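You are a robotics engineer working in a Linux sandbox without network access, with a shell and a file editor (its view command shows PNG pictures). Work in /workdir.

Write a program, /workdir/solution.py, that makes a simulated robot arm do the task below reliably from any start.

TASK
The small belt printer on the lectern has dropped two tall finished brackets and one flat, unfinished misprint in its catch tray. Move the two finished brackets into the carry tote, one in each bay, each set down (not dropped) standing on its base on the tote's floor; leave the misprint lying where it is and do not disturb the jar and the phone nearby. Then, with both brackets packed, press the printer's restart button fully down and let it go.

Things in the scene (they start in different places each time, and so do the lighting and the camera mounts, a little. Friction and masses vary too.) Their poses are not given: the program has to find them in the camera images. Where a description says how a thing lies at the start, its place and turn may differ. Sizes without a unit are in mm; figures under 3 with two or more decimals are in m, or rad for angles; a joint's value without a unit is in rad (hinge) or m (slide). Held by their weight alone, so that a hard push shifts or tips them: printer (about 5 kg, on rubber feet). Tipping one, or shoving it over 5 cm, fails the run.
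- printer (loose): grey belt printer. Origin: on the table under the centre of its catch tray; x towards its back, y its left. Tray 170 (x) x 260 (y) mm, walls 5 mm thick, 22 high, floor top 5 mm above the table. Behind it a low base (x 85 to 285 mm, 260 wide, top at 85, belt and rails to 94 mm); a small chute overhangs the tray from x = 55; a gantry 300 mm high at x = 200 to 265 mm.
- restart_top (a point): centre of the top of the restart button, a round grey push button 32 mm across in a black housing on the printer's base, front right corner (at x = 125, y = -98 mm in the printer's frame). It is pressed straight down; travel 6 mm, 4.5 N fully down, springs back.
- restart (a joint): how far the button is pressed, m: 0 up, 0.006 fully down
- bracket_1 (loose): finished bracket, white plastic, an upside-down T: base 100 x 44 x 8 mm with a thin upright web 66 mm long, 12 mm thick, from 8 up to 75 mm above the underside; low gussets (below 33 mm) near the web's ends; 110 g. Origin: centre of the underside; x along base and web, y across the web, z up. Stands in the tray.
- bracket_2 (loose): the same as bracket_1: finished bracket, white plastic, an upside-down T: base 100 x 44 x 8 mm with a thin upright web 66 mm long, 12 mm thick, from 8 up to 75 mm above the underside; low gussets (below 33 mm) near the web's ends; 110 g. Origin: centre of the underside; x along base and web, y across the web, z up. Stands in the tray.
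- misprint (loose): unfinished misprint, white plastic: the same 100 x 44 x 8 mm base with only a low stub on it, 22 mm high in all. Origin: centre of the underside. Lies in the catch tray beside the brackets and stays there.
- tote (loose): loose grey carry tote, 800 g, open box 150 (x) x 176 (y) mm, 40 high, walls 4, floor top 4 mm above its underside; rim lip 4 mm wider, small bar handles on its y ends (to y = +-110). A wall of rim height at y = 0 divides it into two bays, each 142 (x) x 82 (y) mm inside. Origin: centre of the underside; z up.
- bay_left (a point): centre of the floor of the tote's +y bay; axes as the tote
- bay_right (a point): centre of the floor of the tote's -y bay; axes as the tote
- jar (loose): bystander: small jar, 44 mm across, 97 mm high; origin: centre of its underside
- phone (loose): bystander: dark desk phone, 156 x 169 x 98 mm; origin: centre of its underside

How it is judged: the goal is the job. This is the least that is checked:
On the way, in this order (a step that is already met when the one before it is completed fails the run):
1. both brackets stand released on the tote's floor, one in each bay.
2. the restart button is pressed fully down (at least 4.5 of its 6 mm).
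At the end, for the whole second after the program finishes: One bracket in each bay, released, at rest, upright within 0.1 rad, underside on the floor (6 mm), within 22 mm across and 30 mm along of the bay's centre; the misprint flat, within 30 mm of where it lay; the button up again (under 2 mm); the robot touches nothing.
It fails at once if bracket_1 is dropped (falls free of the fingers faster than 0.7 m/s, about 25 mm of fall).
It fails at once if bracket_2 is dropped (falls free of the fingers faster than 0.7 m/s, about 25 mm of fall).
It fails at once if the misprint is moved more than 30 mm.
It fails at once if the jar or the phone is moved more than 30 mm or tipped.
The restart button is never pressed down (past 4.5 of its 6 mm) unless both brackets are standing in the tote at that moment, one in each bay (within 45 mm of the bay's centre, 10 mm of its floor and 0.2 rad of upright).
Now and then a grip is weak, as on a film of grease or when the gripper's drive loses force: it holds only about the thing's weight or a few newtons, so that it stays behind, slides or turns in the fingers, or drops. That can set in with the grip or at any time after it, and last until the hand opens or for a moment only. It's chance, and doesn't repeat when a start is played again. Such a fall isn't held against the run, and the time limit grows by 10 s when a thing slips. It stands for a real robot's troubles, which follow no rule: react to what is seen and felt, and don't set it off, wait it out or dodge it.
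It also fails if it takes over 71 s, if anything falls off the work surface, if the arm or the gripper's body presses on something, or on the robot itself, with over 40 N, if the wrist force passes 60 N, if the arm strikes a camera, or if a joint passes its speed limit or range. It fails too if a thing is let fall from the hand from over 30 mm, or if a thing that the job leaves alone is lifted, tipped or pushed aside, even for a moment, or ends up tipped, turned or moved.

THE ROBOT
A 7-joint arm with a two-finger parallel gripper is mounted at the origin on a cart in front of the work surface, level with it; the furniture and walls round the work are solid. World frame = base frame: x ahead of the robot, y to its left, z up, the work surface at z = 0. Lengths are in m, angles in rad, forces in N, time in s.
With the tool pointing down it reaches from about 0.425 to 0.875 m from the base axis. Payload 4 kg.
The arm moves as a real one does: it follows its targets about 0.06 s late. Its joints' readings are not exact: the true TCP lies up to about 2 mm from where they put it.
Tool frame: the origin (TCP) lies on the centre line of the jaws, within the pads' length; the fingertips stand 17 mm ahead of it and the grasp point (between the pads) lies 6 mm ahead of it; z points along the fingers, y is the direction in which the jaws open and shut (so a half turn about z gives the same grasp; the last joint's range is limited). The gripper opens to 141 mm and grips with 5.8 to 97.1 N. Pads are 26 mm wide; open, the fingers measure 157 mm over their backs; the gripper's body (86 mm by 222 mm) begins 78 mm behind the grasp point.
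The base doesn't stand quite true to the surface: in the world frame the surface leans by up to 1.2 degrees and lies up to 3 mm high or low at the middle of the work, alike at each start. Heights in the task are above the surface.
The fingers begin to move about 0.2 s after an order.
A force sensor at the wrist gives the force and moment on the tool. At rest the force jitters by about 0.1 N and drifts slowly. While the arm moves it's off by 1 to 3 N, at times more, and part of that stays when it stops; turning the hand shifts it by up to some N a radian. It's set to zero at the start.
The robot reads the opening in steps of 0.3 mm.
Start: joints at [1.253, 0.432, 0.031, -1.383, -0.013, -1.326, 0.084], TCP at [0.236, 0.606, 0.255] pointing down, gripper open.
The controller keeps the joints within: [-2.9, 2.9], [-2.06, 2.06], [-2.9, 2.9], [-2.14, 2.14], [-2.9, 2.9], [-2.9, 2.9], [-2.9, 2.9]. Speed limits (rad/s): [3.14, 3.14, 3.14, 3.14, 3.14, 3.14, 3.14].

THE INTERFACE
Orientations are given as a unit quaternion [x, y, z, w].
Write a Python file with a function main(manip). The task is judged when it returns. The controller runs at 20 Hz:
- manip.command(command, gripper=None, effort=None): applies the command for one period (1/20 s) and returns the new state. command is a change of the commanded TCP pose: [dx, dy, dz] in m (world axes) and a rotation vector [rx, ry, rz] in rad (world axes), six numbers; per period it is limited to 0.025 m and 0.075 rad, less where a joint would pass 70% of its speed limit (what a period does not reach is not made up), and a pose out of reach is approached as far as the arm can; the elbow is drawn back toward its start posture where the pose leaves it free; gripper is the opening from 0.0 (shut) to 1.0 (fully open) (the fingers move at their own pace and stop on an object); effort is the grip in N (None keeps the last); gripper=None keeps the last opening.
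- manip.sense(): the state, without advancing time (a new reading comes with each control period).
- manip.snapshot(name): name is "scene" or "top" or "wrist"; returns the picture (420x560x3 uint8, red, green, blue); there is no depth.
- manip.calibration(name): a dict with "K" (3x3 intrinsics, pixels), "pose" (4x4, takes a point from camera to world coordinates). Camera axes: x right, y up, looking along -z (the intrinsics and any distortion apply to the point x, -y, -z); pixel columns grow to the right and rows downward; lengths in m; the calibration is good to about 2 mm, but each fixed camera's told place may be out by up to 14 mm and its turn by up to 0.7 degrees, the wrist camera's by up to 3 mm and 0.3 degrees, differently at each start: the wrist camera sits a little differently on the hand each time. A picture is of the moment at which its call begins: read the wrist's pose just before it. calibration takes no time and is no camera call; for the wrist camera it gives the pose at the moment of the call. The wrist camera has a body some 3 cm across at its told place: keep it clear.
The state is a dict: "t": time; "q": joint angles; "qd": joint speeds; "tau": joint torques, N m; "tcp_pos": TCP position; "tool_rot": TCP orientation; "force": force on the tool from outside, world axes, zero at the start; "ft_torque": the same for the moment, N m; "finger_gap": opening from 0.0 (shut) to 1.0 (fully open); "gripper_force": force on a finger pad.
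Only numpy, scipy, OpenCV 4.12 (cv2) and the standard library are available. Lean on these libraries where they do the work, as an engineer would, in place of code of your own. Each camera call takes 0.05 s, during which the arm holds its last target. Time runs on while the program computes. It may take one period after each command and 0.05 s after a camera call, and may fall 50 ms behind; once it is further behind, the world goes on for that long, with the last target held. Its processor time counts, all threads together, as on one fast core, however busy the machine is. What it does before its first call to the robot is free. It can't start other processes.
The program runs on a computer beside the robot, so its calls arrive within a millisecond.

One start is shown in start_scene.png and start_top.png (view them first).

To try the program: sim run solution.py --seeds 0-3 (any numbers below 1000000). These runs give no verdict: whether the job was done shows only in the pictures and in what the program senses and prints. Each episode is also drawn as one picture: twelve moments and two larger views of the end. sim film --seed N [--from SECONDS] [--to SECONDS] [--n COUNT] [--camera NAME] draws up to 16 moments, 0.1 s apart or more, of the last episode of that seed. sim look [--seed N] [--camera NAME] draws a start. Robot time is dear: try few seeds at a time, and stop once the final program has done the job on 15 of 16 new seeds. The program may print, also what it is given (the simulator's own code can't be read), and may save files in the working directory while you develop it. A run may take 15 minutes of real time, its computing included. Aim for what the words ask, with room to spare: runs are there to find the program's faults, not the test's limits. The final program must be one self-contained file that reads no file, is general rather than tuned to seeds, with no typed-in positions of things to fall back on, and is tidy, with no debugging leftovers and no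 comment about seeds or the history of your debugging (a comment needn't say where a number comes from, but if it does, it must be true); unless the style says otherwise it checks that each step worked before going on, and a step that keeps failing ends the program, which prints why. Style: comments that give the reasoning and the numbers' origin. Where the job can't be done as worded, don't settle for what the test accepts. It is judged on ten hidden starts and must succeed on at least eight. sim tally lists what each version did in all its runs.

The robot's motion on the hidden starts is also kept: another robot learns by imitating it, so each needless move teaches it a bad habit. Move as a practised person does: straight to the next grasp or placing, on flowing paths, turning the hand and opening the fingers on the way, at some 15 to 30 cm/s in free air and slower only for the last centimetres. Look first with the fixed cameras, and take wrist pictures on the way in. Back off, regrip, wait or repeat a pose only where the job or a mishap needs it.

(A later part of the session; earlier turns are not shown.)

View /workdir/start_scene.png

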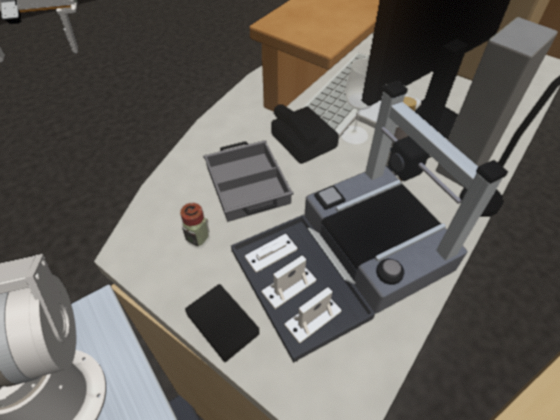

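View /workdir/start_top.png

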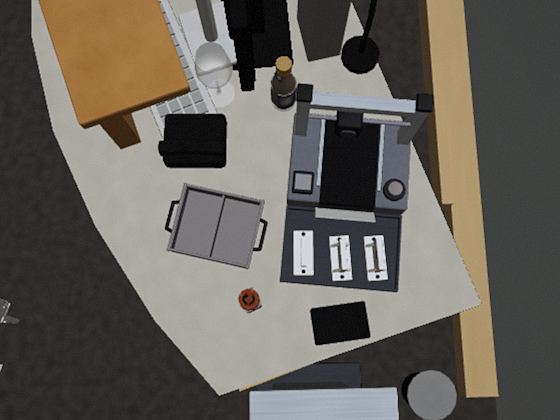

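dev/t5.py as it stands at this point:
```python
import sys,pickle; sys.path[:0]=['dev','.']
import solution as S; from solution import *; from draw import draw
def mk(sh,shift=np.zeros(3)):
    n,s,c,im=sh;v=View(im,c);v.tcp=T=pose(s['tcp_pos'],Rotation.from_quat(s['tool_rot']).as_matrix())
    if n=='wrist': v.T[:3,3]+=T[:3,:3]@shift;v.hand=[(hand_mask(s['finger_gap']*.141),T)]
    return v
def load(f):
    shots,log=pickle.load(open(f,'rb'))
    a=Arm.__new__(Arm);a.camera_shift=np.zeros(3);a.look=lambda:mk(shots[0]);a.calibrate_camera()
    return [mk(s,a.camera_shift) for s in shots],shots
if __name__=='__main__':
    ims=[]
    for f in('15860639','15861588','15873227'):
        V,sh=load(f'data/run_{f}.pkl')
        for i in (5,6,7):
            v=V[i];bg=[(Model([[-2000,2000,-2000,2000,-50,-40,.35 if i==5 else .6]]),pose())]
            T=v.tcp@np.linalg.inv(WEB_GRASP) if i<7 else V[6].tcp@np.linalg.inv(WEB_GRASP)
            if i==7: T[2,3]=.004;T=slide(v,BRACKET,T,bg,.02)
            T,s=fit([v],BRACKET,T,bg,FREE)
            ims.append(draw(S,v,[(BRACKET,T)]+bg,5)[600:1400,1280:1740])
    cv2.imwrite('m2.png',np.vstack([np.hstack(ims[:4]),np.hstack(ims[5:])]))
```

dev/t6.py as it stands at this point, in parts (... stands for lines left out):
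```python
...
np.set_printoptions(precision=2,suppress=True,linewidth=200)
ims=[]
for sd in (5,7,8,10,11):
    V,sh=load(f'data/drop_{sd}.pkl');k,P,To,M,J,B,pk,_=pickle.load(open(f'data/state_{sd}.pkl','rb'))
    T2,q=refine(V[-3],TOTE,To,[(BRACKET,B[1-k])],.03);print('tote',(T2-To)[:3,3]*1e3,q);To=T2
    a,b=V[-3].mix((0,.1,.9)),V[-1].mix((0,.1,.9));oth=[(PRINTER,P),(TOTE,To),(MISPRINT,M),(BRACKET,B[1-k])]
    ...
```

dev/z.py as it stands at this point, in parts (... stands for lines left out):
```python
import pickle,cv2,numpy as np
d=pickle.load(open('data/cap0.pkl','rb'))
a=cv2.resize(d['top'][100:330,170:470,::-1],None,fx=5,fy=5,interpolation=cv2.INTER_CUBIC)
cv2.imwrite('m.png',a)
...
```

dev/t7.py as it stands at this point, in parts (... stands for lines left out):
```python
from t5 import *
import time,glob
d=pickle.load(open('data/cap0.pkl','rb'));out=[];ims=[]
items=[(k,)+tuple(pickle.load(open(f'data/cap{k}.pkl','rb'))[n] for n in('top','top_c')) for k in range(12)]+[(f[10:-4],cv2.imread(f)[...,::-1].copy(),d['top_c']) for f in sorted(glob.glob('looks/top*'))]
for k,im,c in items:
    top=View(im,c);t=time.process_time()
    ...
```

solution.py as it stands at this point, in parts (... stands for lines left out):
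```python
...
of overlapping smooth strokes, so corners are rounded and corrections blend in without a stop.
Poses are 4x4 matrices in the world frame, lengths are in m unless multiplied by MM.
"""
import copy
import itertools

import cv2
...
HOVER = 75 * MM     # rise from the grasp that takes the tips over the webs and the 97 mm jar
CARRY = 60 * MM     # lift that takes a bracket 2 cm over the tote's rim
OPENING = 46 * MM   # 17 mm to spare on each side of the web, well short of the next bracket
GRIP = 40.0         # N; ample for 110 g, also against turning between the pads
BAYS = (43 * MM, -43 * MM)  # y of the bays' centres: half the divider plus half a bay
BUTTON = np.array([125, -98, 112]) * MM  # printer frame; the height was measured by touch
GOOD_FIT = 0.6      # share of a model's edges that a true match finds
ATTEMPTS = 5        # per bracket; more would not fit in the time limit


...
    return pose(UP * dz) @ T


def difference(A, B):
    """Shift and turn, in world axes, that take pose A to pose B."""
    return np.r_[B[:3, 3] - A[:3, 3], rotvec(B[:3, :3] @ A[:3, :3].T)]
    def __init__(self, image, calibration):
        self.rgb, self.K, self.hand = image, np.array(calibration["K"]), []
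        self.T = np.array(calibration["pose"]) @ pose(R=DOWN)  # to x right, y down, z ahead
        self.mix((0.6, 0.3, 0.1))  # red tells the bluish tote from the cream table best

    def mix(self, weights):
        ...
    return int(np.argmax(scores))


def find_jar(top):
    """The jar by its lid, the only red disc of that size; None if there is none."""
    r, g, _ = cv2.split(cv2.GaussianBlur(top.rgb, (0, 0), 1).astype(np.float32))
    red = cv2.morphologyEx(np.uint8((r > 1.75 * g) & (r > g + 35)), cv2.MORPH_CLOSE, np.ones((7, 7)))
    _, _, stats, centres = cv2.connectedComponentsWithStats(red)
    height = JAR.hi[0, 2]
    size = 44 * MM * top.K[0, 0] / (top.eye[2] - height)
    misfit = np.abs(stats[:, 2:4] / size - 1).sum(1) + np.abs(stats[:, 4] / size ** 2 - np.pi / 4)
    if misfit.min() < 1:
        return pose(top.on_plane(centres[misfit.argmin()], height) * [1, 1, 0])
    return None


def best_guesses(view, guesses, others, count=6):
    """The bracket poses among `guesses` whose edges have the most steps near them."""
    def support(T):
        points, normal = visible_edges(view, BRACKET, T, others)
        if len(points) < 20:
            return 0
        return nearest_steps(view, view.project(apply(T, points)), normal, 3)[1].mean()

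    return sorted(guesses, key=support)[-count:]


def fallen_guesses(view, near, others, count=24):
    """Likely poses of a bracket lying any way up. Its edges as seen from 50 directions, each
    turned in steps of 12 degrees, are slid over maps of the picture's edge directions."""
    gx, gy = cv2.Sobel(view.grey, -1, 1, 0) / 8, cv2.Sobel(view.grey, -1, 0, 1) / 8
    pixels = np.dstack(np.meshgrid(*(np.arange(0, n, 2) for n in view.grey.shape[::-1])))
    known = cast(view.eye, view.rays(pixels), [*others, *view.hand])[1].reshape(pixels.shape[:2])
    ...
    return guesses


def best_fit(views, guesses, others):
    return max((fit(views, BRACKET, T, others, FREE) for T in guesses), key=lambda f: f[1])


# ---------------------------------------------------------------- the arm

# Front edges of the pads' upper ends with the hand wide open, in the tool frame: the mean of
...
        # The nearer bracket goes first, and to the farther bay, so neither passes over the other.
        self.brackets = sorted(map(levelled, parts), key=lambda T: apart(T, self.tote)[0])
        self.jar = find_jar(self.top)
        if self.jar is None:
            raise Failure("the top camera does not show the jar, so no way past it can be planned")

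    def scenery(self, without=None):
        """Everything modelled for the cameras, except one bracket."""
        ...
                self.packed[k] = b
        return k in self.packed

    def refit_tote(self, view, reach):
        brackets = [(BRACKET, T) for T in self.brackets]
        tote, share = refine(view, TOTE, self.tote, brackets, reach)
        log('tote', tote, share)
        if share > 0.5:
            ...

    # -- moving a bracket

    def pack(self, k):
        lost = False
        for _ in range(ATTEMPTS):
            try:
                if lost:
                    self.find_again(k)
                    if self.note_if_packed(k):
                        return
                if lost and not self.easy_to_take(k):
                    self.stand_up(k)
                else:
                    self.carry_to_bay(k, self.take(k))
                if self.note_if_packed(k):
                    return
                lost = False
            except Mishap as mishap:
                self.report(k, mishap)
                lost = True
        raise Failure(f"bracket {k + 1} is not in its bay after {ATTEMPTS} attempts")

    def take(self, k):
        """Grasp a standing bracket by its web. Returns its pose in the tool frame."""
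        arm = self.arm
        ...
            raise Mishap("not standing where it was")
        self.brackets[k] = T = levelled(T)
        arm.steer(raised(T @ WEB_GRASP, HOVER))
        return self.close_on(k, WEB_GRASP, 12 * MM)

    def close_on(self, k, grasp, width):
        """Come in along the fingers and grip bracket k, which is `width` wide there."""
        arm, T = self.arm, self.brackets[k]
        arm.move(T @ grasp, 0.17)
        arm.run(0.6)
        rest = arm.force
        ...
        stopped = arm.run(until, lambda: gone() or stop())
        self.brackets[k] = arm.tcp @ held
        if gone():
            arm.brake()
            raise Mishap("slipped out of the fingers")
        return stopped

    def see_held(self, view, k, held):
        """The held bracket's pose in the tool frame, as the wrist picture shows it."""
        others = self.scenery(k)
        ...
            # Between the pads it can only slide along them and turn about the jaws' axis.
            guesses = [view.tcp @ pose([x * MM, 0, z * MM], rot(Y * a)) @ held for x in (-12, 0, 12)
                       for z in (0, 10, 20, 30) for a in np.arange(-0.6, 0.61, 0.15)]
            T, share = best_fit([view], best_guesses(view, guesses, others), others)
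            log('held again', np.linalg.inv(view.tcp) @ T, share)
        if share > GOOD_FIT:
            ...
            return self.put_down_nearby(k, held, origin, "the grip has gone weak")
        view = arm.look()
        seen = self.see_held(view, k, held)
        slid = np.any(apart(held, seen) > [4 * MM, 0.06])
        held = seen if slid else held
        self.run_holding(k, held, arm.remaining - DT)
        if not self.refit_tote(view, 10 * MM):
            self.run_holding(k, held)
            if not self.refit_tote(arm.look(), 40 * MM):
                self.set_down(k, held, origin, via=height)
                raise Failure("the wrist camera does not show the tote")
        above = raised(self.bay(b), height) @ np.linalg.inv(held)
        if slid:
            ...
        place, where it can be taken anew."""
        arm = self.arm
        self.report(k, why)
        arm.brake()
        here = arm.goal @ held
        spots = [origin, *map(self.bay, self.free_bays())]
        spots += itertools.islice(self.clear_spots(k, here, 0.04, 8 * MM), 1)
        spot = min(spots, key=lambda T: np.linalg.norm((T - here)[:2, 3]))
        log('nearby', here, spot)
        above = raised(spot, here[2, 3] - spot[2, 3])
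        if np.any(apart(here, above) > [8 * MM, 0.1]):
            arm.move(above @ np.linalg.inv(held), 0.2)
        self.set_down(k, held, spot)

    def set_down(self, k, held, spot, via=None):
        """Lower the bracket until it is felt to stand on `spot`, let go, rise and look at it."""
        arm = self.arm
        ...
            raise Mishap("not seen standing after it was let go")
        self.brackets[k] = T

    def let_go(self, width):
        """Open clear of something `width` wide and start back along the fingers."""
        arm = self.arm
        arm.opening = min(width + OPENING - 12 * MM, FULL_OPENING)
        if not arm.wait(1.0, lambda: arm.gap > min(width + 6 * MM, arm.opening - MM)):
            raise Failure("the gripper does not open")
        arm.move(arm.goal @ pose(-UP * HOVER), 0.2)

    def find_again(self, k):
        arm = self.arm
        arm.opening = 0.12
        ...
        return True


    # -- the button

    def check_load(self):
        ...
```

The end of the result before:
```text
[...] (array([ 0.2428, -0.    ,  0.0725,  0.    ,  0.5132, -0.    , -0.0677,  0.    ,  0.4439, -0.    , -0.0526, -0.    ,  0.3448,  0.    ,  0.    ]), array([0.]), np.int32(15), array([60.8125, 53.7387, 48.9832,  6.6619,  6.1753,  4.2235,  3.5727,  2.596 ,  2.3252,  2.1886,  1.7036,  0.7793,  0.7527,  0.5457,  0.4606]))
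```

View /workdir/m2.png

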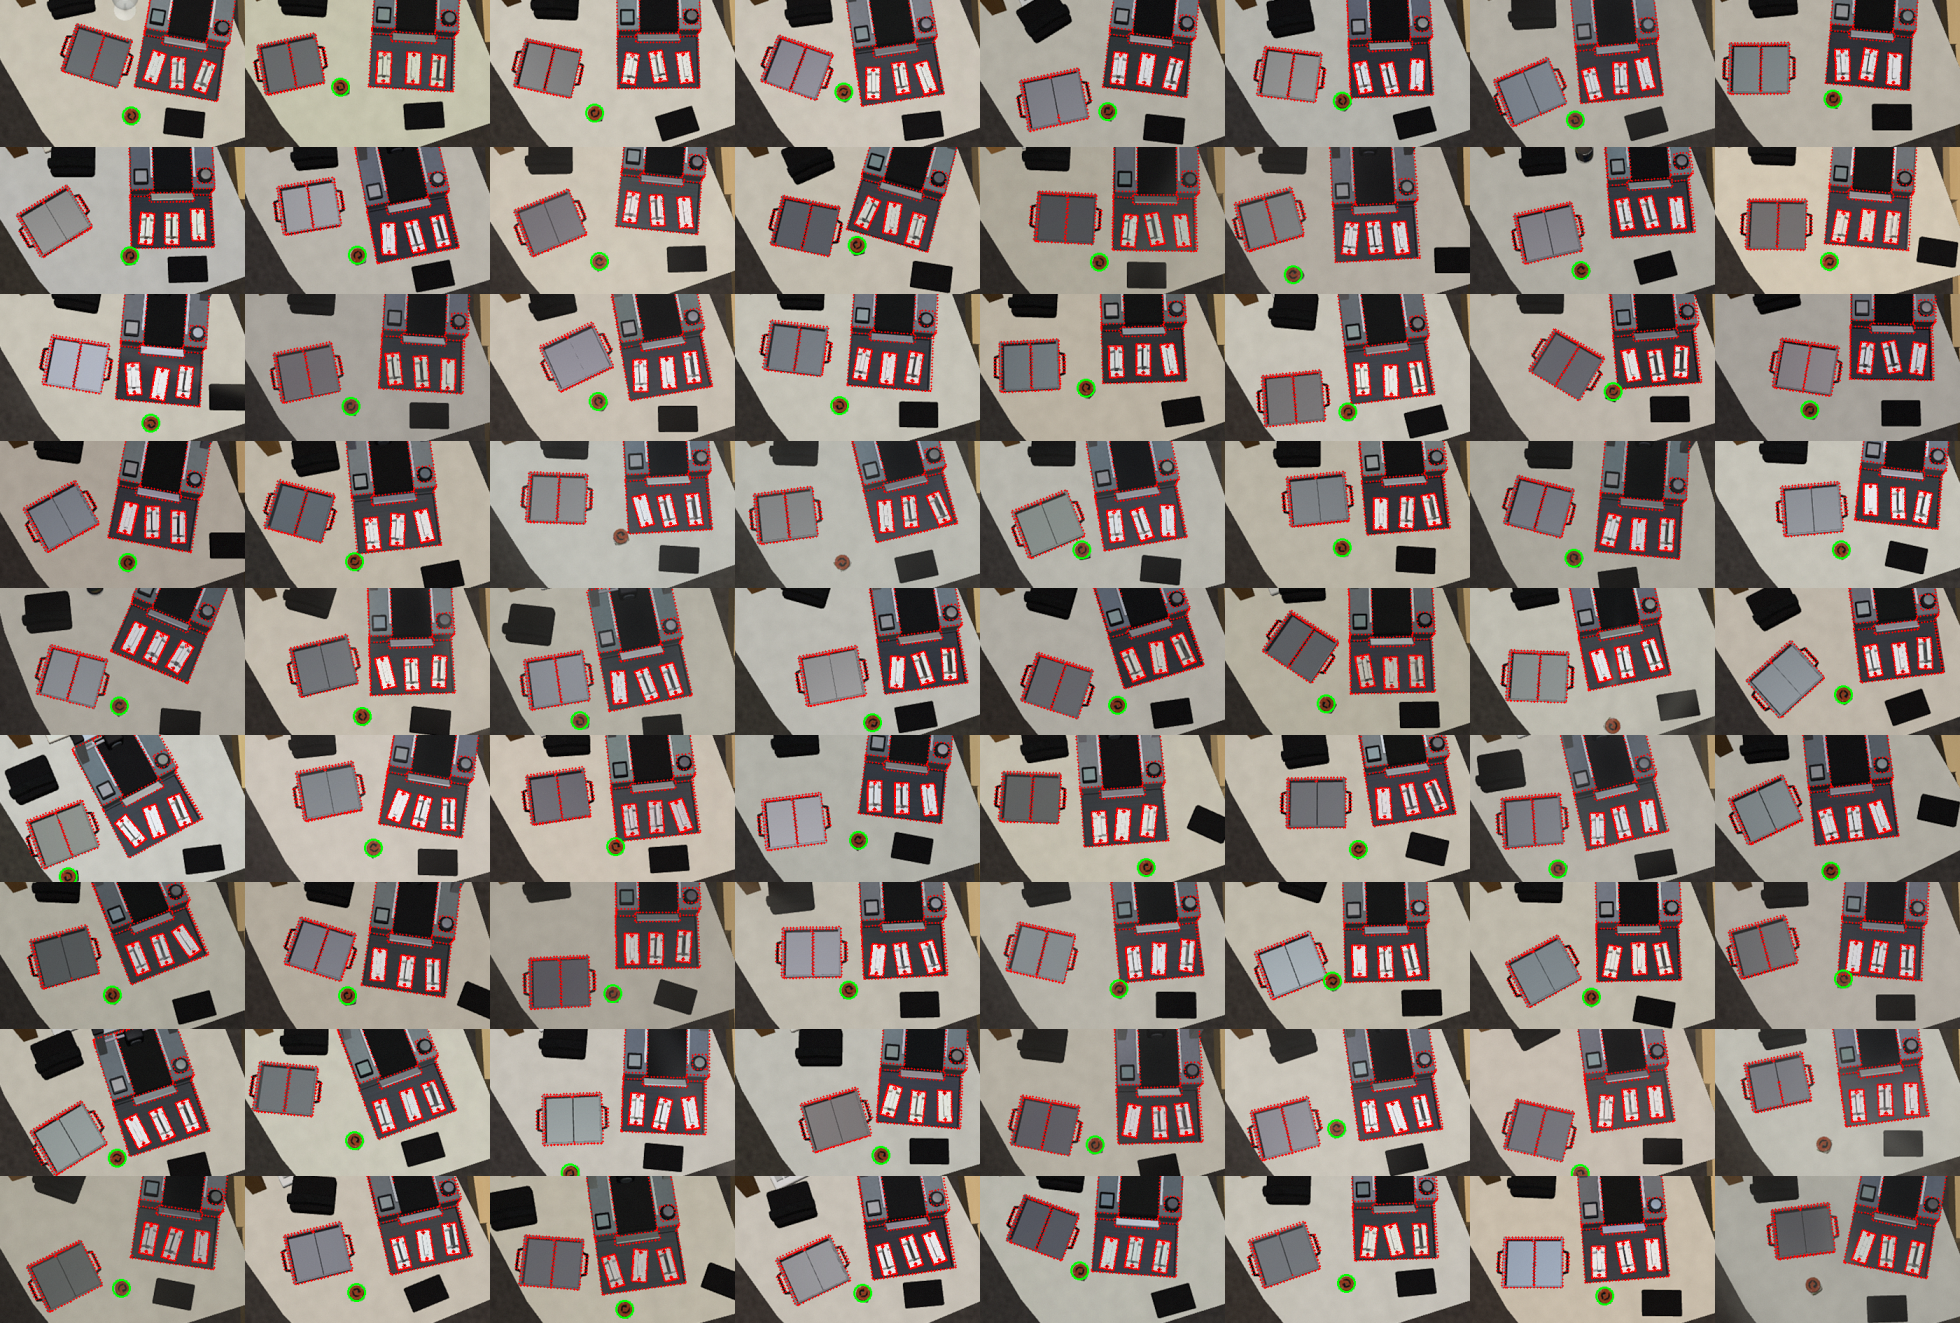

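```bash
cd /workdir; python3 - <<'E'
s=open('solution.py').read()
def R(a,b):
    global s
    assert s.count(a)==1,(a,s.count(a)); s=s.replace(a,b)
def between(a,b,new):
    global s
    i=s.index(a);j=s.index(b,i);s=s[:i]+new+s[j:]
between("        self.mix((0.6","\n    @property\n    def eye","""        # Red tells the bluish tote from the cream table best.
        self.grey = cv2.GaussianBlur(np.float32(image) @ np.float32([0.5, 0.35, 0.15]), (0, 0), 0.7)
""")
between("def find_jar","def best_guesses",'''def find_jar(top):
    """The jar by its lid, a disc redder than its surroundings. Red - 2 green + blue is about
    zero on grey and on wood, and glare does not change it."""
    height = JAR.hi[0, 2]
    radius = 22 * MM * top.K[0, 0] / (top.eye[2] - height)
    red = np.float32(top.rgb) @ np.float32([1, -2, 1])
    spot = cv2.GaussianBlur(red, (0, 0), radius * 0.7) - cv2.GaussianBlur(red, (0, 0), radius * 2)
    _, value, _, pixel = cv2.minMaxLoc(spot)
    log('jar', value)
    if value < 8:
        raise Failure("the top camera does not show the jar, so no way past it can be planned")
    return pose(top.on_plane(pixel, height) * [1, 1, 0])


def find_phone(top, tote):
    """An envelope for the phone: round the black patch nearest behind the tote."""
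    black = cv2.morphologyEx(np.uint8(top.grey < 0.3 * np.percentile(top.grey, 80)), cv2.MORPH_OPEN, np.ones((21, 21)))
    boxes = []
    for contour in cv2.findContours(black, cv2.RETR_EXTERNAL, cv2.CHAIN_APPROX_SIMPLE)[0]:
        corners = np.float32([top.on_plane(p, 0.05)[:2] / MM for p in contour[:, 0]])
        centre, size, angle = cv2.minAreaRect(corners)
        if 80 < min(size) and max(size) < 220 and centre[0] * MM > tote[0, 3]:
            boxes.append((Model([[-size[0] / 2, size[0] / 2, -size[1] / 2, size[1] / 2, 0, 98, 1]]),
                          pose(np.r_[centre, 0] * MM, rot(UP * np.radians(angle)))))
    return sorted(boxes, key=lambda box: apart(box[1], tote)[0])[:1]


''')
R("""        if self.jar is None:
            raise Failure("the top camera does not show the jar, so no way past it can be planned")
""","")
between("def best_fit(","# ---------------------------------------------------------------- the arm",'''def best_fits(views, guesses, others):
    """The bracket fitted from each guess, best first."""
    return sorted((fit(views, BRACKET, T, others, FREE) for T in guesses), key=lambda f: -f[1])


def on_floor(view, T):
    """One picture tells depth poorly: move T along the line of sight until it rests on a floor."""
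    ray = apply(T, UP * 0.035) - view.eye
    return pose(ray * (3 * MM - apply(T, BRACKET.points)[:, 2].min()) / ray[2]) @ T


''')
R("T, share = best_fit([view], best_guesses(view, guesses, others), others)","T, share = best_fits([view], best_guesses(view, guesses, others), others)[0]")
R("#PLAN",'''# ---------------------------------------------------------------- planning for a fallen bracket

# The arm's axes, and the offset that follows each, fitted to its joint and TCP readings.
AXES = np.array([UP, Y, UP, -Y, UP, -Y, UP])
LINKS = np.array([[0, 72.5, 242.8], [0, 0, 513.2], [0, -67.7, 0], [0, 0, 443.9],
                  [0, -52.6, 0], [0, 0, 344.8], [0, 0, 0]]) * MM
JOINT_LIMITS = np.array([2.9, 2.06, 2.9, 2.14, 2.9, 2.9, 2.9])


def follow(q, poses):
    """Whether the arm, from joint angles q, can follow the poses inside its limits."""
    for goal in poses:
        for _ in range(3):
            p, R, axes, origins = np.zeros(3), np.eye(3), [], []
            for angle, axis, link in zip(q, AXES, LINKS):
                axes.append(R @ axis)
                origins.append(p)
                R = R @ rot(axis * angle)
                p = p + R @ link
            error = difference(pose(p, R @ rot(UP * np.pi)), goal)
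            J = np.vstack([np.cross(axes, p - np.array(origins)).T, np.transpose(axes)])
            q = q + J.T @ np.linalg.solve(J @ J.T + 1e-4 * np.eye(6), error)
        if np.any(np.abs(q) > JOINT_LIMITS - 0.03) or np.abs(error).max() > 5 * MM:
            return False
    return True


def passing(waypoints):
    """Poses some 3 cm or 0.15 rad apart along straight moves."""
    return [displaced(A, difference(A, B) * u) for A, B in itertools.pairwise(waypoints)
            for u in np.linspace(0, 1, int(max(apart(A, B) / [0.03, 0.15])) + 2)[1:]]


# The hand behind the fingers, in the tool frame: body, the plate on its back, the wrist camera,
# and the last link up to the wrist.
HAND = Model([[-43, 43, -111, 111, -200, -72, 1], [-72, -43, -22, 22, -125, -65, 1],
              [50, 84, -27, 7, -197, -163, 1], [-45, 45, -45, 45, -300, -200, 1],
              [-55, 55, -80, 80, -400, -300, 1]], 20).points
# The inner half of the shut fingers' edges: one finger, to be moved out and mirrored.
FINGER = Model([[-13, 13, 0, 8.01, -50, 17, 1]], 6).points
TABLE = Model([[-2000, 2000, -2000, 2000, -100, 0, 1]])
# Bottle, glass, monitor and shelf stand unmeasured beside and behind the gantry: printer frame.
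CLUTTER = Model([[165, 800, 130, 900, 0, 400, 1]])


def clearance(obstacles, points):
    return min(model.distance(T, points).min() for model, T in obstacles)


def hand_is_clear(obstacles, T, opening):
    """15 mm to spare for the hand, and room for the fingers, which have to go close to floors."""
    finger = FINGER + Y * opening / 2
    return (clearance(obstacles, apply(T, np.vstack([finger, finger * [1, -1, 1]]))) > 2.5 * MM
            and clearance(obstacles, apply(T, HAND)) > 15 * MM)


def grasps():
    """Ways to hold a bracket, as (tool pose in its frame, width, cost). Held by the web's ends,
    a bracket on its side can be taken with the hand leaning one way and stood up with it leaning
    the other. Shallow holds, for where the floor is near, cost more."""
    for half_turn in (0, np.pi):
        flip = rot(UP * half_turn) @ DOWN
        for height, angle in itertools.product((GRIP_Z, GRIP_Z + 12 * MM), (0, -0.4, 0.4)):
            yield pose(UP * height, rot(Y * angle) @ flip), 12 * MM, 20 * (height - GRIP_Z)
        for height, angle, back in itertools.product((44, 54, 62), np.arange(-70, 71, 10), (4, 9, 14)):
            R = rot(X * np.radians(angle)) @ rot(UP * np.pi / 2) @ flip
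            yield pose((UP * height - R[:, 2] * back) * MM, R), 66 * MM, 0.3 + 0.02 * back + 0.005 * abs(height - 54)


def tilt_of(T):
    """Of the tool, from pointing down."""
    return np.pi - lean_of(T)


def plan_stand_up(q, start, bracket, spots, obstacles):
    """The cheapest feasible way from tool pose `start` to take a bracket and stand it on one of
    `spots`, given as (pose, cost). Returns the grasp, its width, the spot and the height at which
    the hand turns, or None."""
    options = []
    for grasp, width, cost in grasps():
        take = bracket @ grasp
        if tilt_of(take) > 1.15 or apart(start, take)[1] > 2.2:
            continue
        for (spot, extra), half_turn in itertools.product(spots, (0, np.pi)):
            spot = spot @ pose(R=rot(UP * half_turn))
            leave = spot @ grasp
            turning = apart(start, take)[1] + apart(take, leave)[1]
            options.append((cost + extra + tilt_of(take) ** 2 + tilt_of(leave) ** 2 + 0.3 * turning, grasp, width, spot))

    @functools.cache
    def free_to_enter(T_bytes, opening):
        T = np.frombuffer(T_bytes).reshape(4, 4)
        return all(hand_is_clear(obstacles, T @ pose(-UP * back), opening) for back in (0, 0.015, 0.04, HOVER))

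    for _, grasp, width, spot in sorted(options, key=lambda option: option[0]):
        take, leave = bracket @ grasp, spot @ grasp
        if not all(free_to_enter(T.tobytes(), width + 2 * SPARE) for T in (take, leave)):
            continue
        entry, retreat = (T @ pose(-UP * HOVER) for T in (take, leave))
        for height in (0.15, 0.2):
            way = passing([start, at_height(entry, height), entry, take, at_height(take, height),
                           at_height(leave, height), leave, retreat, at_height(retreat, height)])
            if clearance(obstacles, np.vstack([apply(T, HAND) for T in way])) > 14 * MM and follow(q, way):
                return grasp, width, spot, height
    return None

''')
R("import copy\n","import copy\nimport functools\n")
R("def difference(A, B):","def at_height(T, z):\n    return raised(T, z - T[2, 3])\n\n\ndef difference(A, B):")
R("GRIP = 40.0 ","SPARE = 12 * MM     # the same on each side when regrasping a fallen bracket in a tight place\nGRIP = 40.0 ")
between("    def pack(self, k):","    def take(self","""    def pack(self, k):
        standing = True
        for _ in range(ATTEMPTS):
            try:
                if standing:
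                    self.carry_to_bay(k, self.take(k))
                else:
                    self.find_again(k)
                    if not self.note_if_packed(k) and not self.easy_to_take(k):
                        self.stand_up(k)
                if self.note_if_packed(k):
                    return
                standing = True
            except Mishap as mishap:
                self.report(k, mishap)
                standing = False
        raise Failure(f"bracket {k + 1} is not in its bay after {ATTEMPTS} attempts")

""")
R("ATTEMPTS = 5 ","ATTEMPTS = 7 ")
between("    def find_again","    # -- the button",'''    # -- after a fall

    def look_down_at(self, place, height, side=0.0):
        """A wrist picture with `place` in the middle of the part that the hand leaves free."""
        arm = self.arm
        arm.opening = 0.11
        if arm.goal[2, 3] < 0.12:
            arm.move(at_height(arm.goal, 0.13), 0.2)
        arm.move(pose([place[0] - 0.035, place[1] + side, height], DOWN), 0.22)
        arm.run()
        return arm.look()

    def find_again(self, k):
        """Look for bracket k round where it was last known to be."""
        arm, last = self.arm, self.brackets[k]
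        upright = at_height(levelled(last), 5 * MM)
        if lean_of(last) < 0.3 and tilt_of(arm.goal) < 0.1 and apart(last, self.origin)[0] < 0.1:
            # Most often it has just stayed behind, and a picture from the way up shows so.
            arm.opening = OPENING
            arm.move(raised(upright @ WEB_GRASP, HOVER), 0.2)
            arm.run()
            arm.wait(0.6, lambda: arm.gap > 0.7 * OPENING)
            T, share = refine(arm.look(), BRACKET, upright, self.scenery(k), 25 * MM)
            log('quick', T, share)
            if share > 0.78:
                self.brackets[k] = T
                return
        place = last[:3, 3]
        for height in (0.19, 0.27):
            first = self.look_down_at(place, height, 0.035)
            self.refit_tote(first, 30 * MM, without=k)
            others = self.scenery(k)
            guesses = [T for T, _ in best_fits([first], fallen_guesses(first, place, others), others)[:6]]
            place = apply(guesses[0], UP * 0.035)
            # A second picture from the other side fixes its height and lean.
            views = [first, self.look_down_at(place, 0.17, -0.05)]
            fits = best_fits(views, guesses + [on_floor(first, T) for T in guesses], others)
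            fits = best_fits(views, [T for T, _ in fits[:4]], others)
            for T, share in fits:
                gap = clearance([(TABLE, pose()), *self.obstacles(k)], apply(T, BRACKET.points))
                log('fallen', T[:3, 3], T[:3, 2], share, gap)
                if share > 0.55 and abs(gap) < 7 * MM:  # resting on something
                    self.brackets[k] = T
                    return
            place = last[:3, 3]
        raise Failure(f"bracket {k + 1} cannot be found")

    def easy_to_take(self, k):
        T = self.brackets[k]
        return lean_of(T) < 0.1 and hand_is_clear(self.obstacles(k), levelled(T) @ WEB_GRASP, OPENING)

    def stand_up(self, k):
        """Take a bracket that lies or leans and stand it in a bay or, if the leaning hand has no
        room there, on a clear place from which it can be taken in the usual way."""
        arm, T = self.arm, self.brackets[k]
        obstacles = [(TABLE, pose()), (CLUTTER, self.printer), *self.obstacles(k),
                     *((model, self.top_error @ P) for model, P in find_phone(self.top, self.tote))]
        spots = [(self.bay(b), 0) for b in self.free_bays()]
        for y, turn in itertools.product(np.arange(-0.09, 0.24, 0.03), (0, -0.5, 0.5)):
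            centre = self.printer @ pose([-0.015, y, 0], rot(UP * turn))
            spots += [(spot, 1) for spot in self.clear_spots(k, centre, 0, 8 * MM)]
        plan = plan_stand_up(np.array(arm.state["q"]), arm.goal, T, spots, obstacles)
        if plan is None:
            raise Failure(f"bracket {k + 1} has fallen where the hand has no room to stand it up")
        grasp, width, spot, height = plan
        log('plan', grasp, width, spot, height, tilt_of(T @ grasp), tilt_of(spot @ grasp))
        entry = T @ grasp @ pose(-UP * HOVER)
        arm.opening = width + 2 * SPARE
        arm.move(at_height(entry, height), 0.22)
        arm.move(entry, 0.15)
        arm.run(0.2)
        held = self.close_on(k, grasp, width, 0.08)
        self.origin = spot
        arm.move(at_height(arm.goal, height), 0.12)
        self.run_holding(k, held, 0.2)
        held = self.see_held(arm.look(), k, held)
        arm.move(at_height(spot @ np.linalg.inv(held), height), 0.2, 0.2)
        self.set_down(k, held, spot)
        arm.move(at_height(arm.goal, max(arm.goal[2, 3], height)), 0.2)
        arm.move(pose(arm.goal[:3, 3], levelled(spot)[:3, :3] @ DOWN))

''')
R("def close_on(self, k, grasp, width):","def close_on(self, k, grasp, width, speed):")
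R("arm.move(T @ grasp, 0.17)","arm.move(T @ grasp, speed)")
R("return self.close_on(k, WEB_GRASP, 12 * MM)","self.origin = T\n        return self.close_on(k, WEB_GRASP, 12 * MM, 0.17)")
R("""    def refit_tote(self, view, reach):
        brackets = [(BRACKET, T) for T in self.brackets]
""","""    def refit_tote(self, view, reach, without=None):
        brackets = [(BRACKET, T) for k, T in enumerate(self.brackets) if k != without]
""")
between("    def set_down(self","    def let_go",'''    def lower(self, k, held, spot):
        """Lower the bracket towards `spot` until it is felt to touch something."""
        arm = self.arm
        arm.move(raised(spot @ np.linalg.inv(held), 6 * MM), 0.15, 0.25)  # heights are good to 4 mm
        forces = collections.deque([arm.force[2]], 6)

        def touched(limit):
            forces.append(arm.force[2])  # against a recent reading, as turning shifts the sensor
            return forces[-1] - forces[0] > limit

        if not self.run_holding(k, held, 0.1, lambda: touched(6)):
            # A weak grip lets the web slide up unfelt, so the search ends below the floor anyway.
            arm.creep(14 * MM, 0.025, lambda: touched(3))
        arm.halt()
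        self.brackets[k] = arm.tcp @ held
        log('touch', spot, self.brackets[k])

    def set_down(self, k, held, spot):
        """Stand the bracket on `spot`, let go, rise and look at it."""
        arm = self.arm
        for _ in range(3):
            self.lower(k, held, spot)
            if self.brackets[k][2, 3] < spot[2, 3] + 7 * MM:
                break
            # Too early: it hangs lower in the fingers than thought, or has met a rim.
            self.report(k, "touched early")
            arm.move(raised(arm.goal, 8 * MM), 0.1)
            self.run_holding(k, held)
            view = arm.look()
            held = self.see_held(view, k, held)
            tote = self.tote
            if TOTE_BULK.distance(tote, spot[:3, 3]) < 0 and self.refit_tote(view, 25 * MM):
                spot = self.tote @ np.linalg.inv(tote) @ spot
            arm.move(at_height(spot, self.brackets[k][2, 3] + 10 * MM) @ np.linalg.inv(held), 0.1)
            self.run_holding(k, held)
        else:
            raise Failure(f"bracket {k + 1} does not get down to the floor")
        self.let_go(self.width)
        arm.run(0.3)
        stands = at_height(levelled(self.brackets[k]), spot[2, 3])
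        T, share = refine(arm.look(), BRACKET, stands, self.scenery(k), 5 * MM)
        log('placed', T, share)
        if share < GOOD_FIT:
            raise Mishap("not seen standing after it was let go")
        self.brackets[k] = T

''')
R("import copy\n","import collections\nimport copy\n")
R("arm.opening = min(width + OPENING - 12 * MM, FULL_OPENING)","arm.opening = min(max(width + 2 * SPARE, OPENING), FULL_OPENING)")
R("""                self.set_down(k, held, origin, via=height)
""","""                arm.move(raised(origin, height) @ np.linalg.inv(held), bow=bow)
                self.set_down(k, held, origin)
""")
R("""        arm.brake()
        here = arm.goal @ held
""","""        arm.brake()
        self.run_holding(k, held)
        held = self.see_held(arm.look(), k, held)
        here = arm.goal @ held
""")
R("""        above = raised(spot, here[2, 3] - spot[2, 3])
        if np.any(apart(here, above) > [8 * MM, 0.1]):
            arm.move(above @ np.linalg.inv(held), 0.2)
""","""        if np.linalg.norm((spot - here)[:2, 3]) > 10 * MM:
            height = max(here[2, 3], 55 * MM)  # over the rims, also if it has slid
            if height > here[2, 3] + 3 * MM:
                arm.move(at_height(here, height) @ np.linalg.inv(held), 0.15)
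            arm.move(at_height(spot, height) @ np.linalg.inv(held), 0.2, 0.15)
""")
R("slid = np.any(apart(held, seen) > [4 * MM, 0.06])","slid = np.any(apart(held, seen) > [5 * MM, 0.07])")
open('solution.py','w').write(s)
E
cat >> dev/t5.py <<'E'
S.log=lambda *a:None
E
cat > dev/t6.py <<'E'
from t5 import *
import time
np.set_printoptions(precision=2,suppress=True,linewidth=200)
for sd in (5,7,8,10,11):
    V,sh=load(f'data/drop_{sd}.pkl');J=Job.__new__(Job);k,J.printer,J.tote,J.misprint,J.jar,J.brackets,J.packed,J.top_error=pickle.load(open(f'data/state_{sd}.pkl','rb'))
    J.top=V[1];vs=iter([V[-3],V[-1]]*2);J.look_down_at=lambda *a:next(vs);J.origin=pose()
    class A:
        goal=V[-1].tcp;state=sh[-1][1]
        def move(s,*a): raise StopIteration
    J.arm=A();S.log=lambda *a:print('  ',*[np.r_[x[:3,3]*1e3,np.degrees(rotvec(x[:3,:3]))] if np.shape(x)==(4,4) else np.round(x,3) if not isinstance(x,str) else x for x in a])
    t=time.process_time();print(sd,[(m.hi[0],T[:3,3]) for m,T in find_phone(J.top,J.tote)])
    try:
        J.find_again(k);print('  t',time.process_time()-t);t=time.process_time();J.stand_up(k)
    except (StopIteration,Failure) as e: print('  ',repr(e),time.process_time()-t)
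E
OMP_NUM_THREADS=1 python3 dev/t6.py
cat > dev/t8.py <<'E'
from t5 import *
import glob
d=pickle.load(open('data/cap0.pkl','rb'));vals=[];ims=[];S.log=lambda n,v:vals.append(round(v))
for f in sorted(glob.glob('looks/top*')):
    im=cv2.imread(f);top=View(im[...,::-1].copy(),d['top_c']);J=find_jar(top)
    cv2.circle(im,tuple(top.project(J[:3,3]+UP*.097).astype(int).tolist()),12,(0,255,0),2)
    for m,T in find_phone(top,pose([.48,.29,0])):
        c=np.array([[1,1],[1,-1],[-1,-1],[-1,1]])*m.hi[0,:2];cv2.polylines(im,[top.project(apply(T,np.c_[c,[.05]*4])).astype(np.int32)],True,(0,0,255),2)
    ims.append(cv2.resize(im[80:340,120:340],None,fx=.8,fy=.8,interpolation=cv2.INTER_AREA))
print(vals);cv2.imwrite('m2.png',np.vstack([np.hstack(ims[i:i+10]) for i in range(0,60,10)]))
E
python3 dev/t8.py
```

View /workdir/m2.png

```text
5 [(array([0.06, 0.07, 0.1 ]), array([0.66, 0.28, 0.  ]))]
   tote [477.38 288.66   2.92   0.12  -0.02  -8.01] 0.851
   fallen [0.53 0.14 0.03] [-0.01 -0.99  0.11] 0.915 0.001
  t 1.95227417
   Failure('bracket 1 has fallen where the hand has no room to stand it up') 0.2198060329999998
7 [(array([0.06, 0.07, 0.1 ]), array([0.7 , 0.28, 0.  ]))]
   tote [478.78 324.36   0.44   0.14  -0.03  -0.3 ] 0.846
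   fallen [0.49 0.29 0.03] [-0.1  -0.92  0.39] 0.878 -0.002
  t 2.137849373
   plan [  0.    13.16  66.79  83.74  83.74 -58.63] 0.066 [479.   367.35   4.55   0.     0.    -0.3 ] 0.15 0.047 1.222
   StopIteration() 0.43225317100000016
8 [(array([0.07, 0.06, 0.1 ]), array([0.68, 0.24, 0.  ]))]
   tote [482.21 312.33  -0.37  -0.    -0.04  30.1 ] 0.915
   fallen [0.47 0.33 0.03] [-0.49  0.83  0.28] 0.679 -0.002
  t 2.116693506
   plan [  0.     3.06  46.57  97.52 -97.52  45.48] 0.066 [460.65 349.53   3.62   0.     0.    30.1 ] 0.15 0.418 0.873
   StopIteration() 1.4974172170000006
10 [(array([0.07, 0.06, 0.1 ]), array([0.68, 0.28, 0.  ]))]
   tote [467.24 283.34   0.76   0.09  -0.02  20.9 ] 0.918
   fallen [0.5  0.12 0.02] [ 0.16 -0.98  0.08] 0.795 -0.002
  t 1.9332763929999999
   Failure('bracket 2 has fallen where the hand has no room to stand it up') 0.48744223799999986
11 [(array([0.06, 0.07, 0.1 ]), array([0.67, 0.27, 0.  ]))]
   tote [473.62 270.17   0.6    0.02   0.02 -10.61] 0.947
   fallen [0.45 0.23 0.01] [-0.01 -0.01  1.  ] 0.935 0.001
  t 2.194188711999999
   plan [  0.   0.  53. 180.   0.   0.] 0.012 [481.54 312.44   4.62   0.     0.   -10.61] 0.15 0.012 0.0
   StopIteration() 0.438454075000001
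[20, 17, 19, 24, 22, 15, 20, 22, 22, 21, 19, 16, 18, 22, 17, 18, 19, 22, 18, 22, 18, 22, 18, 20, 19, 22, 19, 22, 23, 20, 22, 21, 23, 23, 18, 20, 21, 20, 16, 21, 19, 21, 22, 16, 22, 24, 21, 21, 18, 18, 19, 18, 18, 22, 23, 21, 20, 21, 22, 17]
```

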